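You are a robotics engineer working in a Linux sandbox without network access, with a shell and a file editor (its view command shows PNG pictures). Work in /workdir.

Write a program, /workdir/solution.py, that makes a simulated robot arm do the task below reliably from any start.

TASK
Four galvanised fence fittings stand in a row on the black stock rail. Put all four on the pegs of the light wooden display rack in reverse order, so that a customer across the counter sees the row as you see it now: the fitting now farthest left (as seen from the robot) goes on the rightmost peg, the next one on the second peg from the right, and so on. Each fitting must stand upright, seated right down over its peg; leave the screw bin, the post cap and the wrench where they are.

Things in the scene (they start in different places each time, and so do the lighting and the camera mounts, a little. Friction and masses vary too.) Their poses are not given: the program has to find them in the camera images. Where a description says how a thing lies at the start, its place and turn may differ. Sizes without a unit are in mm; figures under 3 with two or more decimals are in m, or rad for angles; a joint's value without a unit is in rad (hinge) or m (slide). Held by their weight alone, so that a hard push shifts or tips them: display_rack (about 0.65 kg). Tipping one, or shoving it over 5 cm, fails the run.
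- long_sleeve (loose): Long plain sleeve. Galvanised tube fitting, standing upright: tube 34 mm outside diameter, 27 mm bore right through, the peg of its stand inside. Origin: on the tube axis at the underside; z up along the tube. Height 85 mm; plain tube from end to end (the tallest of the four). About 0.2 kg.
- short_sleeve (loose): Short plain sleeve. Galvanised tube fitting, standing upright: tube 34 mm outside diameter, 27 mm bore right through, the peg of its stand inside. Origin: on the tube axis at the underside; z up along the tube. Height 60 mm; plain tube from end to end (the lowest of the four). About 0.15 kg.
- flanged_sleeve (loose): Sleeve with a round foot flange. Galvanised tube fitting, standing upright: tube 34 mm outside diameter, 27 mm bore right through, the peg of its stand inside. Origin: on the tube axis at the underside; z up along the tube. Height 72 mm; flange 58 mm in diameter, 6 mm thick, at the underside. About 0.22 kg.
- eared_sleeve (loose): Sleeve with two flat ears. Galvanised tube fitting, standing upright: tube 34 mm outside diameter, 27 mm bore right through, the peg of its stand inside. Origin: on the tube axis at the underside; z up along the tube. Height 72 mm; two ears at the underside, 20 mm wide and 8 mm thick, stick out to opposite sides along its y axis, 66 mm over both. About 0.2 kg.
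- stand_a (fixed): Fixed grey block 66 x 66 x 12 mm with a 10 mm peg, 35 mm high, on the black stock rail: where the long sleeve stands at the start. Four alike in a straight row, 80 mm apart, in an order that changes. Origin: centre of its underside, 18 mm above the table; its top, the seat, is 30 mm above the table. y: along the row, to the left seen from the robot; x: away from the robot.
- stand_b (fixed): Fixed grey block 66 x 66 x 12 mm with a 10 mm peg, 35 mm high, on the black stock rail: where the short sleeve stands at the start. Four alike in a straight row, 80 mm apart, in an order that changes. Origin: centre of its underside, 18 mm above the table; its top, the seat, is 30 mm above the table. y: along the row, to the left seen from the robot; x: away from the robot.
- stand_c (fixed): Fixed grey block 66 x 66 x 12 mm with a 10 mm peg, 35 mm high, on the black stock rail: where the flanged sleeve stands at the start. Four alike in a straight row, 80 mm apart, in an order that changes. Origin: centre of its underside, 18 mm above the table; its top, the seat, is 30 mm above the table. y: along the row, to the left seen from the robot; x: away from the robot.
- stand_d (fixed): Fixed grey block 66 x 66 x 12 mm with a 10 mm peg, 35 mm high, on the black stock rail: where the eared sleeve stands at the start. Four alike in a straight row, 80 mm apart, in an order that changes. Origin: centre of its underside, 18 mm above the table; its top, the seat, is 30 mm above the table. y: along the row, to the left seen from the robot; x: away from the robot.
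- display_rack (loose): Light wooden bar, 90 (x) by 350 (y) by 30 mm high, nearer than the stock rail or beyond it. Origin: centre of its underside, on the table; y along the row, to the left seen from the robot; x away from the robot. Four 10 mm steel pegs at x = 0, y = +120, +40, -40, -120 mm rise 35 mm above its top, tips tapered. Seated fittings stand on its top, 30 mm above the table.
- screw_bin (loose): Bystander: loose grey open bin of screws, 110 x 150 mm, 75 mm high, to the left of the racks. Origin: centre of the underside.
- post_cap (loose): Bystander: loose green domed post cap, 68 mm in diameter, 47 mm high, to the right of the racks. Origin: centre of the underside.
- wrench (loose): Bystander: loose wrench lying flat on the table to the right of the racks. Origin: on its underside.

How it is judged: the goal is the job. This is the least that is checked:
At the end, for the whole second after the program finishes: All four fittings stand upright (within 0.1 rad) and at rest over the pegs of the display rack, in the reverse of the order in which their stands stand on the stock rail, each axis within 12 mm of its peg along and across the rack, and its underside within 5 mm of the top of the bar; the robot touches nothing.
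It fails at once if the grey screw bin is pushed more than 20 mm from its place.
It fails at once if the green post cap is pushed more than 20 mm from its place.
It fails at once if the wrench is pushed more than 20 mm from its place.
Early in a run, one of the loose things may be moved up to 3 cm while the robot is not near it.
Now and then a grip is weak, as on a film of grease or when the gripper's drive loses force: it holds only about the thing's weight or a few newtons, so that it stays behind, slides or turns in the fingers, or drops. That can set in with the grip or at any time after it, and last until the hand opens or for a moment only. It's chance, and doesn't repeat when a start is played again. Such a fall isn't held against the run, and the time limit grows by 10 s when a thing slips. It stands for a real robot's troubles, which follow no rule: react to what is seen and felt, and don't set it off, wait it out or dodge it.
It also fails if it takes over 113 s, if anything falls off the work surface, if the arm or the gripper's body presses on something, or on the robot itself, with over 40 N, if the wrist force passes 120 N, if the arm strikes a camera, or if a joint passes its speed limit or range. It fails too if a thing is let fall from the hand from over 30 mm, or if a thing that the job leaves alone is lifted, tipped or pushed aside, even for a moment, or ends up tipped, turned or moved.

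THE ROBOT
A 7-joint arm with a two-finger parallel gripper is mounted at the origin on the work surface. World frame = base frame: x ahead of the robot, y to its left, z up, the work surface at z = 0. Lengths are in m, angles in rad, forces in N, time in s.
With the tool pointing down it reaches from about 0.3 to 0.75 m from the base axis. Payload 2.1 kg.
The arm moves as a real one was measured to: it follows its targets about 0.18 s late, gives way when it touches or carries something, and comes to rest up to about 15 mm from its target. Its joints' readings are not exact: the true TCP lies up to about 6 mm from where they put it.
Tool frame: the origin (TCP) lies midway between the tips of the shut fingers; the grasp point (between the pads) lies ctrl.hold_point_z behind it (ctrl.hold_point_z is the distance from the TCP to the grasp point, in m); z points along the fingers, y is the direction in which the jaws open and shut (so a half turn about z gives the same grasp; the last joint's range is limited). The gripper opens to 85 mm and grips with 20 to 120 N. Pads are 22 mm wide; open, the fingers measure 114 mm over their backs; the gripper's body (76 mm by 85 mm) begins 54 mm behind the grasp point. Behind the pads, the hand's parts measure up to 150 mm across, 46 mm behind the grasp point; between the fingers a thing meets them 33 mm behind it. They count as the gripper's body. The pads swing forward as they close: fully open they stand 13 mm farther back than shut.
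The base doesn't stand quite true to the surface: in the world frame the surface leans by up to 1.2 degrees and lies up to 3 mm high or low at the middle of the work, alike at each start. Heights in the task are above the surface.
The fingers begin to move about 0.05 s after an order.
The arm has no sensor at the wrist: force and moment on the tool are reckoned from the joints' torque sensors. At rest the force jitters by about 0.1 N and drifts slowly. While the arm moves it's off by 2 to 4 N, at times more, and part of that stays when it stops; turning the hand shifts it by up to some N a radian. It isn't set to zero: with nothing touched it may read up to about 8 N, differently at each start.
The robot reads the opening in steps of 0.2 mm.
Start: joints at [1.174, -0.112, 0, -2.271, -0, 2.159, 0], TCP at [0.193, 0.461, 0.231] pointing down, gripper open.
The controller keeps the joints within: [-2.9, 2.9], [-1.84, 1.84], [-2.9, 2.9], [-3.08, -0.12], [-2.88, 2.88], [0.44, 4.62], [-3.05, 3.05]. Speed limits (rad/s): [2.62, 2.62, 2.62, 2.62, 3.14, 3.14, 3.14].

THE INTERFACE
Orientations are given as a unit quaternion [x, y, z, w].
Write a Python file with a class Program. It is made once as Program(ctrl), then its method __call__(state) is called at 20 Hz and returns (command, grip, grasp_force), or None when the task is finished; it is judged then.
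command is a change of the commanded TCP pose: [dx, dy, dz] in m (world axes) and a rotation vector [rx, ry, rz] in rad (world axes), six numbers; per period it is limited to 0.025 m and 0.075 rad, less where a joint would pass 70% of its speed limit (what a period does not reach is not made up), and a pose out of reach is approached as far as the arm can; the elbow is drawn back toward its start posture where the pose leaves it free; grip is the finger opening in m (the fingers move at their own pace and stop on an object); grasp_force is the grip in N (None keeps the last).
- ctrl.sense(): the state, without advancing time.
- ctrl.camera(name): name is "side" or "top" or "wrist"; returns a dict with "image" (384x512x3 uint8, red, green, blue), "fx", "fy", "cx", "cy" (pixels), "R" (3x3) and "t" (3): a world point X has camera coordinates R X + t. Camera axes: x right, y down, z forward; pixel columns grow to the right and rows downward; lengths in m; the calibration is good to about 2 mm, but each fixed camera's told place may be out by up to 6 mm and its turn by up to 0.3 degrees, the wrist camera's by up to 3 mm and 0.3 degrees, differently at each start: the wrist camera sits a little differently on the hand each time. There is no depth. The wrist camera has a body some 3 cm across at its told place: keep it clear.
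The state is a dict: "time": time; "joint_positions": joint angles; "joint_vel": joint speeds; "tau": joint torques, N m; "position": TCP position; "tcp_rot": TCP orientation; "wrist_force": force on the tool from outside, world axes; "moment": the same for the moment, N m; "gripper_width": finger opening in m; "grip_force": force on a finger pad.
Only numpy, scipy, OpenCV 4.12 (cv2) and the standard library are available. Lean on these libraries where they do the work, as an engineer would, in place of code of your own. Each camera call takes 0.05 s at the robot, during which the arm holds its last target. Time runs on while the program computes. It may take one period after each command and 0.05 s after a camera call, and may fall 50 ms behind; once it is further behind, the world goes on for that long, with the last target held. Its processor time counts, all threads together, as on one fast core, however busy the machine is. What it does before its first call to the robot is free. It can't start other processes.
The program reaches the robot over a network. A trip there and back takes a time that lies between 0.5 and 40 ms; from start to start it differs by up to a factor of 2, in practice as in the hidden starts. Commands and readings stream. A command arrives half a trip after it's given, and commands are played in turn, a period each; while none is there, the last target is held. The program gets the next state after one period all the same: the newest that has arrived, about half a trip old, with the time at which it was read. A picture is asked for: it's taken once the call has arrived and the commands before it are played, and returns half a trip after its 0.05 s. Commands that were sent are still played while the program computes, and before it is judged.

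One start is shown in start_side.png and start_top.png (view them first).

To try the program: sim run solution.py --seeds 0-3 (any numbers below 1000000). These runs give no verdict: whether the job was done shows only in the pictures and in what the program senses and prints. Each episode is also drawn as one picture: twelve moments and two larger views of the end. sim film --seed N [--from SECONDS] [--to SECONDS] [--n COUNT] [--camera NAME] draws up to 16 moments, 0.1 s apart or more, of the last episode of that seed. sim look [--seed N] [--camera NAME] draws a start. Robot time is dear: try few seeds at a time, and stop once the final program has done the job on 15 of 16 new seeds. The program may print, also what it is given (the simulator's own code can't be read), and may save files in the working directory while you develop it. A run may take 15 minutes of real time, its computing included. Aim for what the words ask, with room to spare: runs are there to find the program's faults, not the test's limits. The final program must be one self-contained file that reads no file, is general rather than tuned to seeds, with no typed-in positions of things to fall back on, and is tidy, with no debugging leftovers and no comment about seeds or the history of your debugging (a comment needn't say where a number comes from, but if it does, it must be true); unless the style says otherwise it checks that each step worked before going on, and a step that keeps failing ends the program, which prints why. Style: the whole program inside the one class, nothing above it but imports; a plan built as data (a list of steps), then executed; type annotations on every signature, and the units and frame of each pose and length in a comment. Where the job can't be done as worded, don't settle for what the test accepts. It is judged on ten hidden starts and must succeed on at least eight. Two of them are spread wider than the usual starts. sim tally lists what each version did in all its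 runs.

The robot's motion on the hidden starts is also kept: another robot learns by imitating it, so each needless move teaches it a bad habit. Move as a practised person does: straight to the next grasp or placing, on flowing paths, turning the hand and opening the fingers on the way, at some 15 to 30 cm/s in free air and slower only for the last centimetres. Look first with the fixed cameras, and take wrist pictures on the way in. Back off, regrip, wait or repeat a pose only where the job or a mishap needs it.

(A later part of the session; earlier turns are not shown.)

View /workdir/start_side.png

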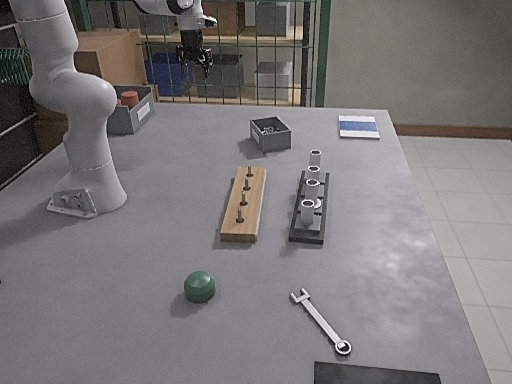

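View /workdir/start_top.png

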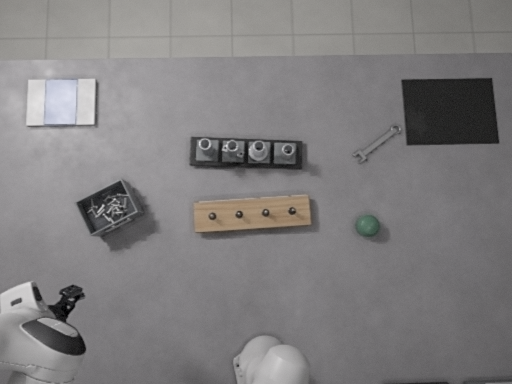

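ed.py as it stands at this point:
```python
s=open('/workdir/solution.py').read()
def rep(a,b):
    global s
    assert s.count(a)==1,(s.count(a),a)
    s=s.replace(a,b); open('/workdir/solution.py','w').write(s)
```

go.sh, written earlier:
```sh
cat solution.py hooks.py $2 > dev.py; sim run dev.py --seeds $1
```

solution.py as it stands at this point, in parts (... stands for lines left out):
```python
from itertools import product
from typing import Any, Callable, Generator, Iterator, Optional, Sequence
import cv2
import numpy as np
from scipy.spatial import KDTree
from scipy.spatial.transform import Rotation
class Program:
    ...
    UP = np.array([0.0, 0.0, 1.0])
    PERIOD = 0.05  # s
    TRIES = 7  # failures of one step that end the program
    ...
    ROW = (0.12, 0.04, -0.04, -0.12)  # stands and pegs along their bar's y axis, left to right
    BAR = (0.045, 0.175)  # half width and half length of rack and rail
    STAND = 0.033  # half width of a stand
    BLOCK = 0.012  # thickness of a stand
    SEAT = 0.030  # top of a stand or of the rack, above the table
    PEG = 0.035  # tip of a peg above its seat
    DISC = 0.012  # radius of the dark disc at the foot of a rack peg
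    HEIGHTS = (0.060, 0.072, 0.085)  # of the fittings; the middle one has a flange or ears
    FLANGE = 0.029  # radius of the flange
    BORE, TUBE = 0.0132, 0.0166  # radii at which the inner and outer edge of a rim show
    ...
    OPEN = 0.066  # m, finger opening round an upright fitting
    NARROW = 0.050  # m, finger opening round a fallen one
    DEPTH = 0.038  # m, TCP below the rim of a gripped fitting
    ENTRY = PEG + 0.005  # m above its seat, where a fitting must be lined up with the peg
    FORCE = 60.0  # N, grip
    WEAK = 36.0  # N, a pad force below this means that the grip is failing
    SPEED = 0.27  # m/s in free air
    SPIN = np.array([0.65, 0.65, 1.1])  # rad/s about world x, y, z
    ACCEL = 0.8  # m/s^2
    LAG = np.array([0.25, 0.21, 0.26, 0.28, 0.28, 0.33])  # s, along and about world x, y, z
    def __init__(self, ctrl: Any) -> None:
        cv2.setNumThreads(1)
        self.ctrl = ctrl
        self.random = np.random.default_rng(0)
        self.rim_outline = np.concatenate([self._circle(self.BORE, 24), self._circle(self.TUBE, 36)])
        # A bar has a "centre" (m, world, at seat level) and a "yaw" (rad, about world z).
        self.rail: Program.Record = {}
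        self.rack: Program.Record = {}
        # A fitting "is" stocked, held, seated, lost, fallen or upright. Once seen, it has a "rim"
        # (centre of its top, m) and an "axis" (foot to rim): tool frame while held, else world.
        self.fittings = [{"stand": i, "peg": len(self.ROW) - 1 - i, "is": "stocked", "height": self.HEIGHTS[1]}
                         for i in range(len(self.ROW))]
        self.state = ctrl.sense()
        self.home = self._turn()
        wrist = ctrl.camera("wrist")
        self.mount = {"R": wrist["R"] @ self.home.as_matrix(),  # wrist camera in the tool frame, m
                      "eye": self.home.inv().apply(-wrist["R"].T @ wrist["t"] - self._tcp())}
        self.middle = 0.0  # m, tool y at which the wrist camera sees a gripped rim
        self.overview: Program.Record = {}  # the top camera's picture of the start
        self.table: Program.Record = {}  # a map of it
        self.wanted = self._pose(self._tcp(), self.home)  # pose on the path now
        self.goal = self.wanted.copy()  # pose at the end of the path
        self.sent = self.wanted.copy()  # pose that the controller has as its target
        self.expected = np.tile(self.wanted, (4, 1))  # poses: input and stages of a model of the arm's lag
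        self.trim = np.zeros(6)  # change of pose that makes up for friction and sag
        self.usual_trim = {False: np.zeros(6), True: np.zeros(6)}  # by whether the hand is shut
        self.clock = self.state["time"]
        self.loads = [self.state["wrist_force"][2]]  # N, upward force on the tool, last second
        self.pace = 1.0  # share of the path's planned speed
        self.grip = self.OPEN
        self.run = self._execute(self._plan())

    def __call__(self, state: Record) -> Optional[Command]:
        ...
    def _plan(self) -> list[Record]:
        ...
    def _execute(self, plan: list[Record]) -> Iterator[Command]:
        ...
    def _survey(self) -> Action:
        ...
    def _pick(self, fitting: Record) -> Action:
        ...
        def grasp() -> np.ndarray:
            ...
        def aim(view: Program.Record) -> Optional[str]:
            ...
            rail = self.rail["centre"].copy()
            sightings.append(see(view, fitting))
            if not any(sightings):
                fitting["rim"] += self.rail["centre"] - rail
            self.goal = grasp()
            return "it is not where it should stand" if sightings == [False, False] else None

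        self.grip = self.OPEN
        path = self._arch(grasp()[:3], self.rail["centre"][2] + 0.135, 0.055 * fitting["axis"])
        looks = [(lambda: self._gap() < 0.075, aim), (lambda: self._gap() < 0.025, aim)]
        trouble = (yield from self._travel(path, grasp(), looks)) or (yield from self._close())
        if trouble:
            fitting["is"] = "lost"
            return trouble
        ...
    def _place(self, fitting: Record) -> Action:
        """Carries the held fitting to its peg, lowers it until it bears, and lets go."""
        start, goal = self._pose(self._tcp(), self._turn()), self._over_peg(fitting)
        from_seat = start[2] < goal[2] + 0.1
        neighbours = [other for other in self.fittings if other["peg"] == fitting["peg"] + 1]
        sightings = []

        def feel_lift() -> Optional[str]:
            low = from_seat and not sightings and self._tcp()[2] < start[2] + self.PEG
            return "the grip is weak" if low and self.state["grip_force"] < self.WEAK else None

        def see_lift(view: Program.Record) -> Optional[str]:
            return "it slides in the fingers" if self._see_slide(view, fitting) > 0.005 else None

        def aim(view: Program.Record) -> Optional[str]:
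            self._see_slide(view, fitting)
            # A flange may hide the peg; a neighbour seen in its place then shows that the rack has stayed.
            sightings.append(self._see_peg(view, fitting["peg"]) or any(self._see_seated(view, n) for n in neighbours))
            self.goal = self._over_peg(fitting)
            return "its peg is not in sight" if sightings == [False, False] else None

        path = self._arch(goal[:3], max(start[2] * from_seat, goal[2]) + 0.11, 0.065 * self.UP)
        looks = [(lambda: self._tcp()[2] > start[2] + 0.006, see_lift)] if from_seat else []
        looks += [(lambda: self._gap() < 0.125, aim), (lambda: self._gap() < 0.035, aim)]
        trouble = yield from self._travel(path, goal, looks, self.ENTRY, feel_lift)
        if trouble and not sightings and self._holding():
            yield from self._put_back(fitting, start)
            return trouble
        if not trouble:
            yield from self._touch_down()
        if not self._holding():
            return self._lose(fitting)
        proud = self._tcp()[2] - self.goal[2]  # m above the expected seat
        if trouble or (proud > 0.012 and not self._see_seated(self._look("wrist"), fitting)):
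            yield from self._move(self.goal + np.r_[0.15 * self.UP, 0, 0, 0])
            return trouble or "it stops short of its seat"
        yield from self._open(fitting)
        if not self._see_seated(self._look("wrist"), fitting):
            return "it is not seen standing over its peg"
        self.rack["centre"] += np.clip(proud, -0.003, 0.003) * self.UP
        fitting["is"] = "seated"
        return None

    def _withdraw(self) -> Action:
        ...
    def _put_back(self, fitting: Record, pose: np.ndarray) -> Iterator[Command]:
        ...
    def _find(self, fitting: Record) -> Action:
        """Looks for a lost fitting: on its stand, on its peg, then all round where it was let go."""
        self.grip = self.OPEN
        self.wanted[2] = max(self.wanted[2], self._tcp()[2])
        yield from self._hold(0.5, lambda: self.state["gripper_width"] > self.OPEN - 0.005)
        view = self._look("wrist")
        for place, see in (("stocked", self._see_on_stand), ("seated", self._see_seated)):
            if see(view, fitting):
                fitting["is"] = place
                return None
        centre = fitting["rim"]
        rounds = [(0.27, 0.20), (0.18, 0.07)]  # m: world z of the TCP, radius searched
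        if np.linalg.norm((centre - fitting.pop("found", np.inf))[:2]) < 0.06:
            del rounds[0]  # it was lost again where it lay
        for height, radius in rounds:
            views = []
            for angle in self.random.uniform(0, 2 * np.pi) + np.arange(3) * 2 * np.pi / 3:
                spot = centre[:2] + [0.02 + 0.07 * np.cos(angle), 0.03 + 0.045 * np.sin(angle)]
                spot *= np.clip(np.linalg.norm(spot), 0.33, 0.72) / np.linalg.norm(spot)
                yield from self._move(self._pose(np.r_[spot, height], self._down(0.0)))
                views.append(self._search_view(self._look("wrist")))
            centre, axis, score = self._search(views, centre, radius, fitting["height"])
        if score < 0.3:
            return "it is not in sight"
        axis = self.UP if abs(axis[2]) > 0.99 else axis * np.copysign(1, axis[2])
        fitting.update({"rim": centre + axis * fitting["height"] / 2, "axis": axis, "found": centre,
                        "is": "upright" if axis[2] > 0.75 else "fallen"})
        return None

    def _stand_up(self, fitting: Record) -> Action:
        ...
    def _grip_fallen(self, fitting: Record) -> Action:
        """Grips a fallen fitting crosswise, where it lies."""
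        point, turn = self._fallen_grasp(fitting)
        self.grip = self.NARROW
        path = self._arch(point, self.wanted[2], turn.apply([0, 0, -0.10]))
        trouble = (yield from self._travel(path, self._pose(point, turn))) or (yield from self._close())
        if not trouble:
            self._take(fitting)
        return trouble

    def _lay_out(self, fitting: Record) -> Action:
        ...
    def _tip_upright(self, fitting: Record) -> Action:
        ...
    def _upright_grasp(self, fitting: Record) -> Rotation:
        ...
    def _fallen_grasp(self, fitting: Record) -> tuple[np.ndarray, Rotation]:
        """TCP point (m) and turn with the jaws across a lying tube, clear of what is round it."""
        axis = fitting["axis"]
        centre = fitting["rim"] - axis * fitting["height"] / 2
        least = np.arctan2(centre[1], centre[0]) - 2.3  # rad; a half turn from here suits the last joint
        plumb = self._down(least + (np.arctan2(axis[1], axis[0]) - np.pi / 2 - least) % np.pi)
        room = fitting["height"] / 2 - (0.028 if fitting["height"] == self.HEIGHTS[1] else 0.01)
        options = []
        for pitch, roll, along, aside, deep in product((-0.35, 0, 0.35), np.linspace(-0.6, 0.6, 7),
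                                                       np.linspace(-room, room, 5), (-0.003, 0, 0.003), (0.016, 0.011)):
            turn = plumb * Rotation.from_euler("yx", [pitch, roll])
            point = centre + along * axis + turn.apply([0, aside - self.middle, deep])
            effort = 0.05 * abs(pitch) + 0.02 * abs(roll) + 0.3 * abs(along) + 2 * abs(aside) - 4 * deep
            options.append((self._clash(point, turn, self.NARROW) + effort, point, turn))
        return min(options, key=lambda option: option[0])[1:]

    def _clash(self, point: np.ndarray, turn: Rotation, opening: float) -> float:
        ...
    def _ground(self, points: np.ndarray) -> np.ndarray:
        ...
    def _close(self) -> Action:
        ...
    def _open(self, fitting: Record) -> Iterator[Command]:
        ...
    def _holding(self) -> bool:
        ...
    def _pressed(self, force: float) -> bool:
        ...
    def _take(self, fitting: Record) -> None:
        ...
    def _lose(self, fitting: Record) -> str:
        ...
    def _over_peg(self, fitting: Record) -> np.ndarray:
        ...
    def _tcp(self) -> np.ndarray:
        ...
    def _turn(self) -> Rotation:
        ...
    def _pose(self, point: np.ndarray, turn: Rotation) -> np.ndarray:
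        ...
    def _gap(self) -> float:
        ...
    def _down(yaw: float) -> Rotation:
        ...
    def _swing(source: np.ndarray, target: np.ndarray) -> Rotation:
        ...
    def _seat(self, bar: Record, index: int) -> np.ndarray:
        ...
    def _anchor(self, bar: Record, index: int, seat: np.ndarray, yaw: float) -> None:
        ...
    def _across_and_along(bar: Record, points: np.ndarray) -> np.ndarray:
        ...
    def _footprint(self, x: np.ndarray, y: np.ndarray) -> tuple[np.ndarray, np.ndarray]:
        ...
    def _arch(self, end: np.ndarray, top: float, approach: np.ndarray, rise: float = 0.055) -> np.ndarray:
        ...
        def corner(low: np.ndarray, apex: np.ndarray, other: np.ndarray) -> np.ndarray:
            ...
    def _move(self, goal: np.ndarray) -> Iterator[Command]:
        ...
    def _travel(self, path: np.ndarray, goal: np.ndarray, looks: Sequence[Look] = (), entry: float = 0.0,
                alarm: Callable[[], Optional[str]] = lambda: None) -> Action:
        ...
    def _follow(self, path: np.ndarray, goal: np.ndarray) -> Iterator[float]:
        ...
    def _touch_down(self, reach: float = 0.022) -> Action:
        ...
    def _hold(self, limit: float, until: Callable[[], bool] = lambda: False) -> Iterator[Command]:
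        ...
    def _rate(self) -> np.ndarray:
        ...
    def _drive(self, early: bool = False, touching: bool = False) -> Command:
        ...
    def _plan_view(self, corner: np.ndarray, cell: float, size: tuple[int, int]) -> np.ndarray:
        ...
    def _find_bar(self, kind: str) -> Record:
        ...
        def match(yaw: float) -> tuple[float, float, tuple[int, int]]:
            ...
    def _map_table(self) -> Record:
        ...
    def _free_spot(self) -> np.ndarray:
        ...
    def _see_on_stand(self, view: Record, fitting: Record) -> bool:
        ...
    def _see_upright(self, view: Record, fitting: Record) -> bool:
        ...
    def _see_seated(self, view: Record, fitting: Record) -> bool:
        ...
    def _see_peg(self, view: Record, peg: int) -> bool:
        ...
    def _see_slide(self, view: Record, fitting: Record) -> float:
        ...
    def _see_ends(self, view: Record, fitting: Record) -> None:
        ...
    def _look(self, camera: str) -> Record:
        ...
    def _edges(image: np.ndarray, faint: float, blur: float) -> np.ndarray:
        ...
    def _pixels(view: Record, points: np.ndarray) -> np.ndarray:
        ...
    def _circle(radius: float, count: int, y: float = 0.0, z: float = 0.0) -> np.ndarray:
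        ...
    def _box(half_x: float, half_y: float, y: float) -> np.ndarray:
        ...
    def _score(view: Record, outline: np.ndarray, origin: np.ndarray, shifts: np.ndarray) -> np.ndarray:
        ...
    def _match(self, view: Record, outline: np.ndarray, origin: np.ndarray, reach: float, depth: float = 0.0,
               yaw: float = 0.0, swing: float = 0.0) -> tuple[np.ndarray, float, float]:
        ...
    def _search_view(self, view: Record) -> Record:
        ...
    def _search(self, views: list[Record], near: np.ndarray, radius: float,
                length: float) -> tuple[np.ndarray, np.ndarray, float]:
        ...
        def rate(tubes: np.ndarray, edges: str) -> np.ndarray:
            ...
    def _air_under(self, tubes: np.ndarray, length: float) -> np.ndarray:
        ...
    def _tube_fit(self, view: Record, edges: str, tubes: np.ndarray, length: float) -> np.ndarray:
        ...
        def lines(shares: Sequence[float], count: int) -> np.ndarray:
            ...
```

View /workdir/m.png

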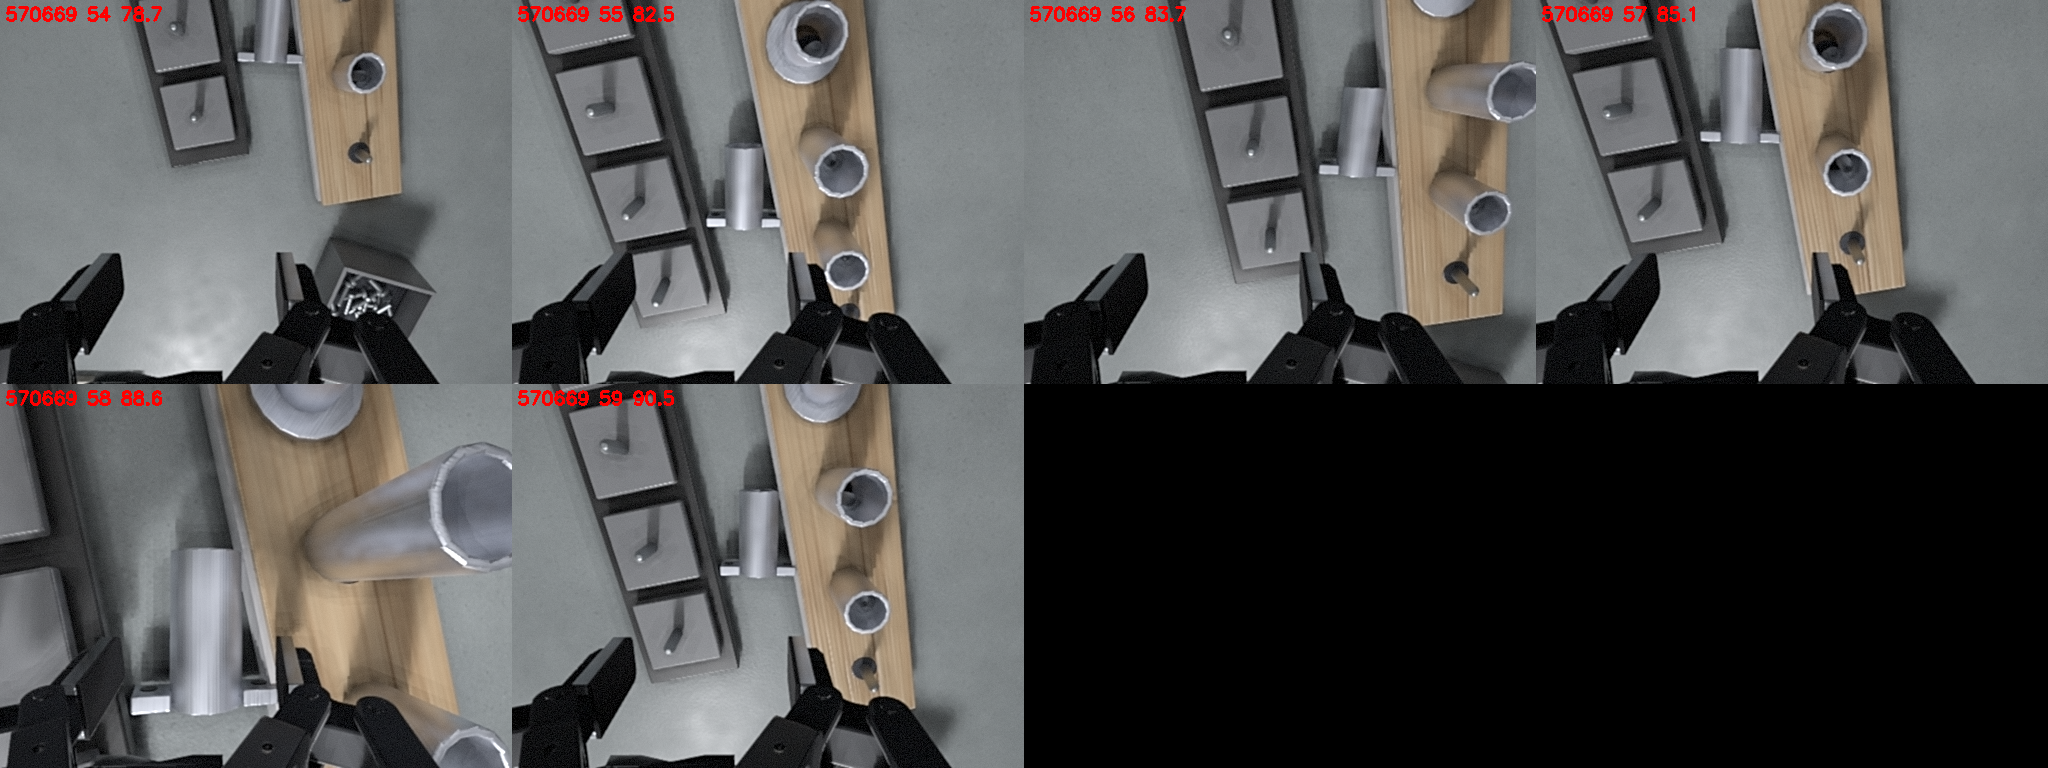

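```bash
cd /workdir && python3 - <<'E'
from ed import rep
rep('''"""Looks for a lost fitting: on its stand, on its peg, then all round where it was let go."""''',
    '''"""Looks for a lost fitting: on its stand, on its peg, standing where it was let go, then all round."""''')
rep('''        for place, see in (("stocked", self._see_on_stand), ("seated", self._see_seated)):
            if see(view, fitting):''',
'''        places = {"stocked": self._see_on_stand, "seated": self._see_seated}
        if fitting["axis"][2] > 0.98:
            places["upright"] = self._see_upright
        for place, see in places.items():
            if see(view, fitting):''')
rep('''            options.append((self._clash(point, turn, self.NARROW) + effort, point, turn))
        return min(options, key=lambda option: option[0])[1:]''',
'''            repeat = sum(np.linalg.norm(point - p) < 0.008 and turn.approx_equal(t, 0.15) for p, t in self.missed)
            options.append((self._clash(point, turn, self.NARROW) + effort + 0.05 * repeat, point, turn))
        return min(options, key=lambda option: option[0])[1:]''')
rep('''        if not trouble:
            self._take(fitting)
        return trouble
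''','''        if not trouble:
            self._take(fitting)
        elif not self._holding():
            self.missed.append((point, turn))
        return trouble
''')
rep('''        self.grip = self.OPEN
        self.run =''','''        self.missed: list[tuple[np.ndarray, Rotation]] = []  # TCP point (m) and turn of grasps that missed
        self.grip = self.OPEN
        self.run =''')
E
python3 -c "
import scipy;print(scipy.__version__)
from scipy.spatial.transform import Rotation as R
print(R.identity().approx_equal(R.from_rotvec([0,0,.1]),0.15))"; awk 'length>120' solution.py; sh go.sh 35 h_drop.py
```

```text
1.16.1
True
seed 35: ran (122.0 s, 11.82 s of it while the program computed)
  peaks (forces smoothed over 0.04 s; joint_speed as a share of its limit): {'wrist_N': 29.53, 'joint_speed': 0.52}
  printed:
    log /workdir/data/run_570669.pkl
    4.7 s, seat fitting 1: it slipped out of the fingers
     9.3 search 9 [625.7 264.6  17.7] [ 44.  89. -14.] 0.32
     15.3 search 12 [633.9 264.4  20.4] [46. 88. -9.] 0.43
     grasp [634.2 264.3   4.4] [   0.   -0. -100.] clash 0.000
     spot [ 200. -370.    0.]
     ends 12 0.072 [-99.6  -0.   -8.7] [99.6  0.   8.7]
    40.6 s, seat fitting 1: its peg is not in sight
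    59.0 s, seat fitting 4: it slipped out of the fingers
     63.6 search 45 [558.1  62.8  18.5] [ 3. 99. 14.] 0.48
     69.8 search 48 [556.3  61.8  15.1] [  6. 100.   8.] 0.54
     grasp [558.5  69.6   4.2] [-19.8   1.1 -98. ] clash 0.046
    72.9 s, stand fitting 4 up: the hand is held up on its way in
     77.4 search 52 [555.4  61.8  16.1] [ 2. 99. 13.] 0.52
     grasp [557.3  69.7   5.5] [-19.9   0.4 -98. ] clash 0.047
    80.7 s, stand fitting 4 up: the hand is held up on its way in
     85.2 search 56 [556.1  61.7  15.7] [ -1. -99. -12.] 0.53
     grasp [558.   65.8   5.8] [-19.2 -34.  -92.1] clash 0.055
    88.6 s, stand fitting 4 up: the hand is held up on its way in
     93.3 search 60 [555.2  61.7  13.3] [ 3. 99. 12.] 0.52
     grasp [552.1  69.8   3.7] [-38.9   1.3 -92.1] clash 0.079
    96.6 s, stand fitting 4 up: the hand is held up on its way in
     101.3 search 64 [555.6  64.9  18.5] [ 5. 98. 19.] 0.49
     grasp [549.3  61.3   8.4] [-38.9   1.8 -92.1] clash 0.067
    104.5 s, stand fitting 4 up: the hand is held up on its way in
     109.4 search 68 [555.8  65.2  12.2] [ 7. 98. 18.] 0.46
     grasp [560.3  72.7   2.6] [   0.   -0. -100.] clash 0.225
    112.7 s, stand fitting 4 up: the hand is held up on its way in
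     117.2 search 72 [556.2  61.8  15.1] [ 3. 99. 14.] 0.51
     grasp [548.2  58.1   6.6] [-56.4   1.9 -82.5] clash 0.027
    120.7 s, stand fitting 4 up: the hand is held up on its way in
    Stopping: 'stand fitting 4 up' failed 7 times; the last time, the hand is held up on its way in.
seed 35 drawn, picture: /workdir/pics/film_47_35.png
1 run
```

```bash
cd /workdir && cat lg.py; python3 lg.py l 570669 71.2 73 2; python3 lg.py l 570669 95 96.7 2; python3 lg.py m 570669 | awk '$1>37 && $1<44'
```

```text
import pickle,sys,numpy as np,cv2
np.set_printoptions(precision=1,suppress=True,linewidth=200)
def load(i):
    D={'V':[],'M':[],'L':[],'S':[],'D':[],'E':[]}; f=open(f'data/run_{i}.pkl','rb')
    while 1:
        try:k,v=pickle.load(f)
        except Exception:return D
        D[k].append(v)
if __name__=='__main__':
  D=load(sys.argv[2]); m=sys.argv[1]
  if m=='m':
    for t,i,n,l,p,r in D['M']: print('%.2f'%t,i,n,l,r[0]*1e3,'d',(r[0]-p)*1e3,'%.3f %.2f'%r[1:])
  if m=='l':
    a,b,k=map(float,sys.argv[3:6])
    for st,w,g,tr,x,gr,pace in [l for l in D['L'] if a<=l[0]['time']<=b][::int(k)]:
        print('%.2f'%st['time'],'x-g',((x-g)*1e3).round(1),'w-g',(w-g)[:3]*1e3,'trim',tr[:3]*1e3,'F',st['wrist_force'],'%.1f %.0f'%(st['gripper_width']*1e3,st['grip_force']),'%.1f'%pace)
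  if m=='v':
    I=[int(i) for i in sys.argv[3].split(',')] if len(sys.argv)>3 else range(len(D['V']))
    T=[cv2.putText(D['V'][i]['image'].copy(),'%d %.1f'%(i,D['V'][i]['time']),(5,20),0,.7,(255,0,0),2) for i in I]
    while len(T)%4: T.append(T[0]*0)
    cv2.imwrite('m.png',np.vstack([np.hstack(T[i:i+4]) for i in range(0,len(T),4)])[...,::-1])
71.24 x-g [  -9.1   -0.   177.6  -38.7 -218.6   51.1] w-g [ 18.7  -1.1 125.2] trim [ 3.8 -1.9  1.2] F [-0.7 -0.5  0.5] 50.0 0 1.0
71.34 x-g [   0.6   -1.3  166.1  -38.9 -198.5   47.4] w-g [ 19.8  -1.1 104.7] trim [ 4.8 -1.5  1. ] F [-1.6 -0.6  1.9] 50.0 0 1.0
71.44 x-g [   6.4   -3.3  146.   -37.1 -151.4   42.8] w-g [18.1 -1.  89.5] trim [ 5.9 -1.   0.9] F [-0.  -0.8  1.4] 50.0 0 1.0
71.54 x-g [  11.    -4.8  122.   -30.9 -100.3   34.6] w-g [14.2 -0.8 70. ] trim [ 7.3 -0.2  0.9] F [-0.6 -0.2 -0.1] 50.0 0 1.0
71.64 x-g [ 14.3  -5.3  98.9 -23.4 -59.6  26.1] w-g [10.7 -0.6 53.1] trim [8.2 1.  1. ] F [ 0.6 -0.5 -0.6] 50.0 0 1.0
71.74 x-g [ 15.3  -4.9  77.7 -17.8 -31.5  20.5] w-g [ 7.9 -0.4 39. ] trim [8.3 2.  1.1] F [-0.5 -0.2 -0.6] 50.0 0 1.0
71.84 x-g [ 12.9  -3.7  59.3 -14.  -11.6  19. ] w-g [ 5.5 -0.3 27.2] trim [8.2 2.8 1.3] F [ 0.2 -0.  -1.8] 50.0 0 1.0
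71.94 x-g [ 10.9  -1.9  44.5 -11.4  -4.2  19.3] w-g [ 3.5 -0.2 17.3] trim [8.  3.1 1.6] F [-0.1  0.7 -0.2] 50.0 0 1.0
72.04 x-g [10.4 -0.3 33.3 -9.4 -3.1 19.2] w-g [ 1.8 -0.1  9.1] trim [7.4 3.  1.8] F [ 0.1 -0.3 -0.8] 50.0 0 1.0
72.14 x-g [10.4  0.4 24.3 -7.6 -3.8 17.9] w-g [ 0.4 -0.   2.2] trim [6.2 2.8 1.9] F [-0.4  0.3 -0.6] 50.0 0 1.0
72.24 x-g [ 8.6  0.1 19.3 -5.9 -0.5 16. ] w-g [ 0.   0.  20.7] trim [4.8 2.7 1.9] F [-0.8  0.6  1.1] 50.0 0 1.0
72.34 x-g [ 8.4  0.  19.  -4.4 -3.5 14.2] w-g [ 0.   0.  20.7] trim [3.2 2.6 1.9] F [-0.1 -0.5 -0.5] 50.0 0 1.0
72.44 x-g [ 8.7 -0.2 19.9 -3.8 -4.8 13.7] w-g [ 0.   0.  20.7] trim [1.1 2.6 1.9] F [-0.2 -0.2 -0. ] 50.0 0 1.0
72.54 x-g [ 8.  -0.2 19.8 -3.2 -3.9 13.4] w-g [ 0.   0.  20.7] trim [-1.1  2.7  1.9] F [ 0.4  0.2 -0.4] 50.0 0 1.0
72.64 x-g [ 6.2 -0.2 19.4 -2.2 -1.4 13.3] w-g [ 0.   0.  20.7] trim [-2.9  2.7  1.9] F [ 0.8  0.8 -0.1] 50.0 0 1.0
72.74 x-g [ 4.1 -0.1 19.1 -1.3  0.7 13.2] w-g [ 0.   0.  20.7] trim [-4.1  2.7  1.9] F [0.7 0.5 1. ] 50.0 0 1.0
72.84 x-g [ 2.5  0.  19.  -0.6  1.  13.1] w-g [ 0.   0.  20.7] trim [-4.9  2.7  1.9] F [ 1.  -0.1  0.6] 50.0 0 1.0
72.94 x-g [ 1.4  0.  19.2 -0.1  0.5 13. ] w-g [ 0.   0.  20.7] trim [-5.4  2.7  1.9] F [ 0.5 -0.2 -0.2] 50.0 0 1.0
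95.03 x-g [   9.    11.3  175.3  -79.1 -334.2   11.6] w-g [ 36.4   1.3 129.7] trim [4.4 0.4 1.2] F [-0.5 -1.   0.7] 50.0 0 1.0
95.12 x-g [  18.1    1.6  163.4  -67.3 -276.4    8.2] w-g [ 38.3  -0.7 111.4] trim [5.3 0.9 1.1] F [-0.6  0.5  0.8] 50.0 0 1.0
95.22 x-g [  24.6   -3.   146.4  -54.3 -212.8    6.3] w-g [38.9 -1.2 95.1] trim [6.3 1.7 1. ] F [-0.6  0.6 -0.2] 50.0 0 1.0
95.33 x-g [  29.1   -4.6  126.5  -42.4 -148.5    4.7] w-g [35.3 -1.1 83.5] trim [7.5 2.7 0.9] F [-0.8 -0.8 -0. ] 50.0 0 1.0
95.42 x-g [ 33.1  -4.3 106.2 -33.4 -95.3   4. ] w-g [28.1 -0.9 66.4] trim [8.6 3.8 1. ] F [ 1.8  0.1 -1.3] 50.0 0 1.0
95.53 x-g [ 34.9  -2.7  87.7 -26.6 -57.4   3.9] w-g [21.3 -0.7 50.4] trim [8.7 4.3 1.2] F [ 1.3  0.2 -1.6] 50.0 0 1.0
95.62 x-g [ 33.1  -0.8  70.6 -21.3 -32.6   4.4] w-g [15.7 -0.5 37.1] trim [8.2 4.  1.4] F [ 1.4  0.6 -1.1] 50.0 0 1.0
95.72 x-g [ 28.2   0.4  55.7 -17.5 -13.3   5.2] w-g [10.9 -0.4 25.9] trim [7.7 3.5 1.6] F [ 1.1 -0.8 -1.5] 50.0 0 1.0
95.83 x-g [ 25.7   0.8  43.5 -15.3  -7.1   5.3] w-g [ 7.  -0.2 16.6] trim [6.8 3.  1.8] F [ 0.4  0.  -0.6] 50.0 0 1.0
95.92 x-g [ 26.4   1.5  39.3 -13.6 -14.3   5.3] w-g [ 5.3 -0.2 38.2] trim [5.3 2.5 1.7] F [0.8 1.8 2.1] 50.0 0 1.0
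96.03 x-g [ 25.3   1.6  38.3 -12.  -17.3   4.7] w-g [ 5.3 -0.2 38.2] trim [2.6 1.9 1.7] F [ 0.2  1.4 -0.6] 50.0 0 1.0
96.12 x-g [ 20.7   0.8  38.4  -9.9 -11.2   3.3] w-g [ 5.3 -0.2 38.2] trim [-0.5  1.6  1.7] F [ 0.1 -0.1 -0.9] 50.0 0 1.0
96.22 x-g [15.3 -0.4 38.  -7.7 -3.4  1.5] w-g [ 5.3 -0.2 38.2] trim [-3.   1.6  1.7] F [ 1.   0.1 -1.1] 50.0 0 1.0
96.33 x-g [10.7 -1.1 37.4 -5.7  1.9  0.4] w-g [ 5.3 -0.2 38.2] trim [-4.6  1.8  1.7] F [-0.5 -0.3 -1.6] 50.0 0 1.0
96.42 x-g [ 7.9 -1.  37.1 -4.4  2.5  0.3] w-g [ 5.3 -0.2 38.2] trim [-5.4  2.   1.7] F [-0.4 -0.1 -1.6] 50.0 0 1.0
96.53 x-g [ 6.4 -0.5 37.3 -3.3  1.2  1. ] w-g [ 5.3 -0.2 38.2] trim [-5.8  2.1  1.7] F [ 0.1  0.2 -0.7] 50.0 0 1.0
96.62 x-g [ 5.7  0.1 37.7 -2.5 -0.1  1.8] w-g [ 5.3 -0.2 38.2] trim [-6.   2.1  1.7] F [ 0.6 -0.1 -0.7] 50.0 0 1.0
38.76 17 _see_peg 208 [476.3 -60.3  30. ] d [-5.8 -2.8  0. ] 0.157 0.13
38.76 17 _see_peg 32 [471.3 -65.3  30. ] d [-5. -5.  0.] 0.157 0.00
38.76 17 _see_peg 32 [471.3 -65.3  30. ] d [-5. -5.  0.] 0.157 0.00
38.76 17 _see_peg 32 [476.2 -59.3  30. ] d [-0.2  1.   0. ] 0.157 0.20
38.76 17 _see_peg 32 [473.2 -56.5  30. ] d [-3.2  3.8  0. ] 0.157 0.16
38.76 17 _see_peg 208 [458.7 -21.8  30. ] d [-23.5  35.7   0. ] 0.182 0.24
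38.76 17 _see_peg 32 [453.7 -26.8  30. ] d [-5. -5.  0.] 0.182 0.00
38.76 17 _see_peg 32 [453.7 -26.8  30. ] d [-5. -5.  0.] 0.182 0.00
38.76 17 _see_peg 32 [458.5 -22.   30. ] d [-0.2 -0.2  0. ] 0.182 0.50
38.76 17 _see_peg 32 [463.2 -20.3  30. ] d [4.5 1.5 0. ] 0.182 0.19
39.17 18 _see_peg 208 [478.  -62.7  30. ] d [-4.2 -5.2  0. ] 0.232 0.12
39.17 18 _see_peg 32 [473.  -67.7  30. ] d [-5. -5.  0.] 0.232 0.00
39.17 18 _see_peg 32 [476.8 -60.8  30. ] d [-1.2  1.8  0. ] 0.232 0.17
39.17 18 _see_peg 32 [483.  -67.5  30. ] d [ 5.  -4.8  0. ] 0.232 0.23
39.17 18 _see_peg 32 [478.8 -67.7  30. ] d [ 0.8 -5.   0. ] 0.232 0.08
39.17 18 _see_peg 208 [497.  -42.7  30. ] d [14.8 14.8  0. ] 0.182 0.24
39.17 18 _see_peg 32 [492.  -47.7  30. ] d [-5. -5.  0.] 0.182 0.00
39.17 18 _see_peg 32 [497.7 -43.5  30. ] d [ 0.7 -0.8  0. ] 0.182 0.48
39.17 18 _see_peg 32 [492.5 -41.   30. ] d [-4.5  1.7  0. ] 0.182 0.32
39.17 18 _see_peg 32 [494.5 -44.8  30. ] d [-2.5 -2.2  0. ] 0.182 0.17
40.65 19 _see_peg 208 [490.7 -62.   30. ] d [ 8.5 -4.5  0. ] 0.175 0.11
40.65 19 _see_peg 32 [493.2 -58.7  30. ] d [2.5 3.3 0. ] 0.175 0.08
40.65 19 _see_peg 32 [491.5 -64.5  30. ] d [ 0.8 -2.5  0. ] 0.175 0.15
40.65 19 _see_peg 32 [486.5 -57.   30. ] d [-4.2  5.   0. ] 0.175 0.09
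40.65 19 _see_peg 32 [495.7 -57.5  30. ] d [5.  4.5 0. ] 0.175 0.13
40.65 19 _see_peg 208 [502.5 -59.3  30. ] d [20.3 -1.8  0. ] 0.175 0.29
40.65 19 _see_peg 32 [502.  -59.8  30. ] d [-0.5 -0.5  0. ] 0.175 0.22
40.65 19 _see_peg 32 [498.3 -59.7  30. ] d [-4.2 -0.3  0. ] 0.175 0.16
40.65 19 _see_peg 32 [507.5 -55.8  30. ] d [5.  3.5 0. ] 0.175 0.05
40.65 19 _see_peg 32 [502.2 -59.2  30. ] d [-0.3  0.2  0. ] 0.175 0.78
40.65 19 _see_peg 32 [502.2 -59.2  30. ] d [-0.3  0.2  0. ] 0.000 0.78
40.77 20 _see_peg 208 [502.5 -58.5  30. ] d [0.3 0.7 0. ] 0.200 0.29
40.77 20 _see_peg 32 [507.3 -60.3  30. ] d [ 4.8 -1.8  0. ] 0.200 0.17
40.77 20 _see_peg 32 [501.8 -57.   30. ] d [-0.7  1.5  0. ] 0.200 0.18
40.77 20 _see_peg 32 [507.5 -55.8  30. ] d [5.  2.7 0. ] 0.200 0.04
40.77 20 _see_peg 32 [502.2 -59.   30. ] d [-0.3 -0.5  0. ] 0.200 0.77
40.77 20 _see_peg 32 [502.2 -59.   30. ] d [-0.3 -0.5  0. ] 0.000 0.78
42.74 21 _see_seated 60 [503.3 -57.8  98.7] d [ 1.1  1.2 -3.3] 0.000 0.76
```

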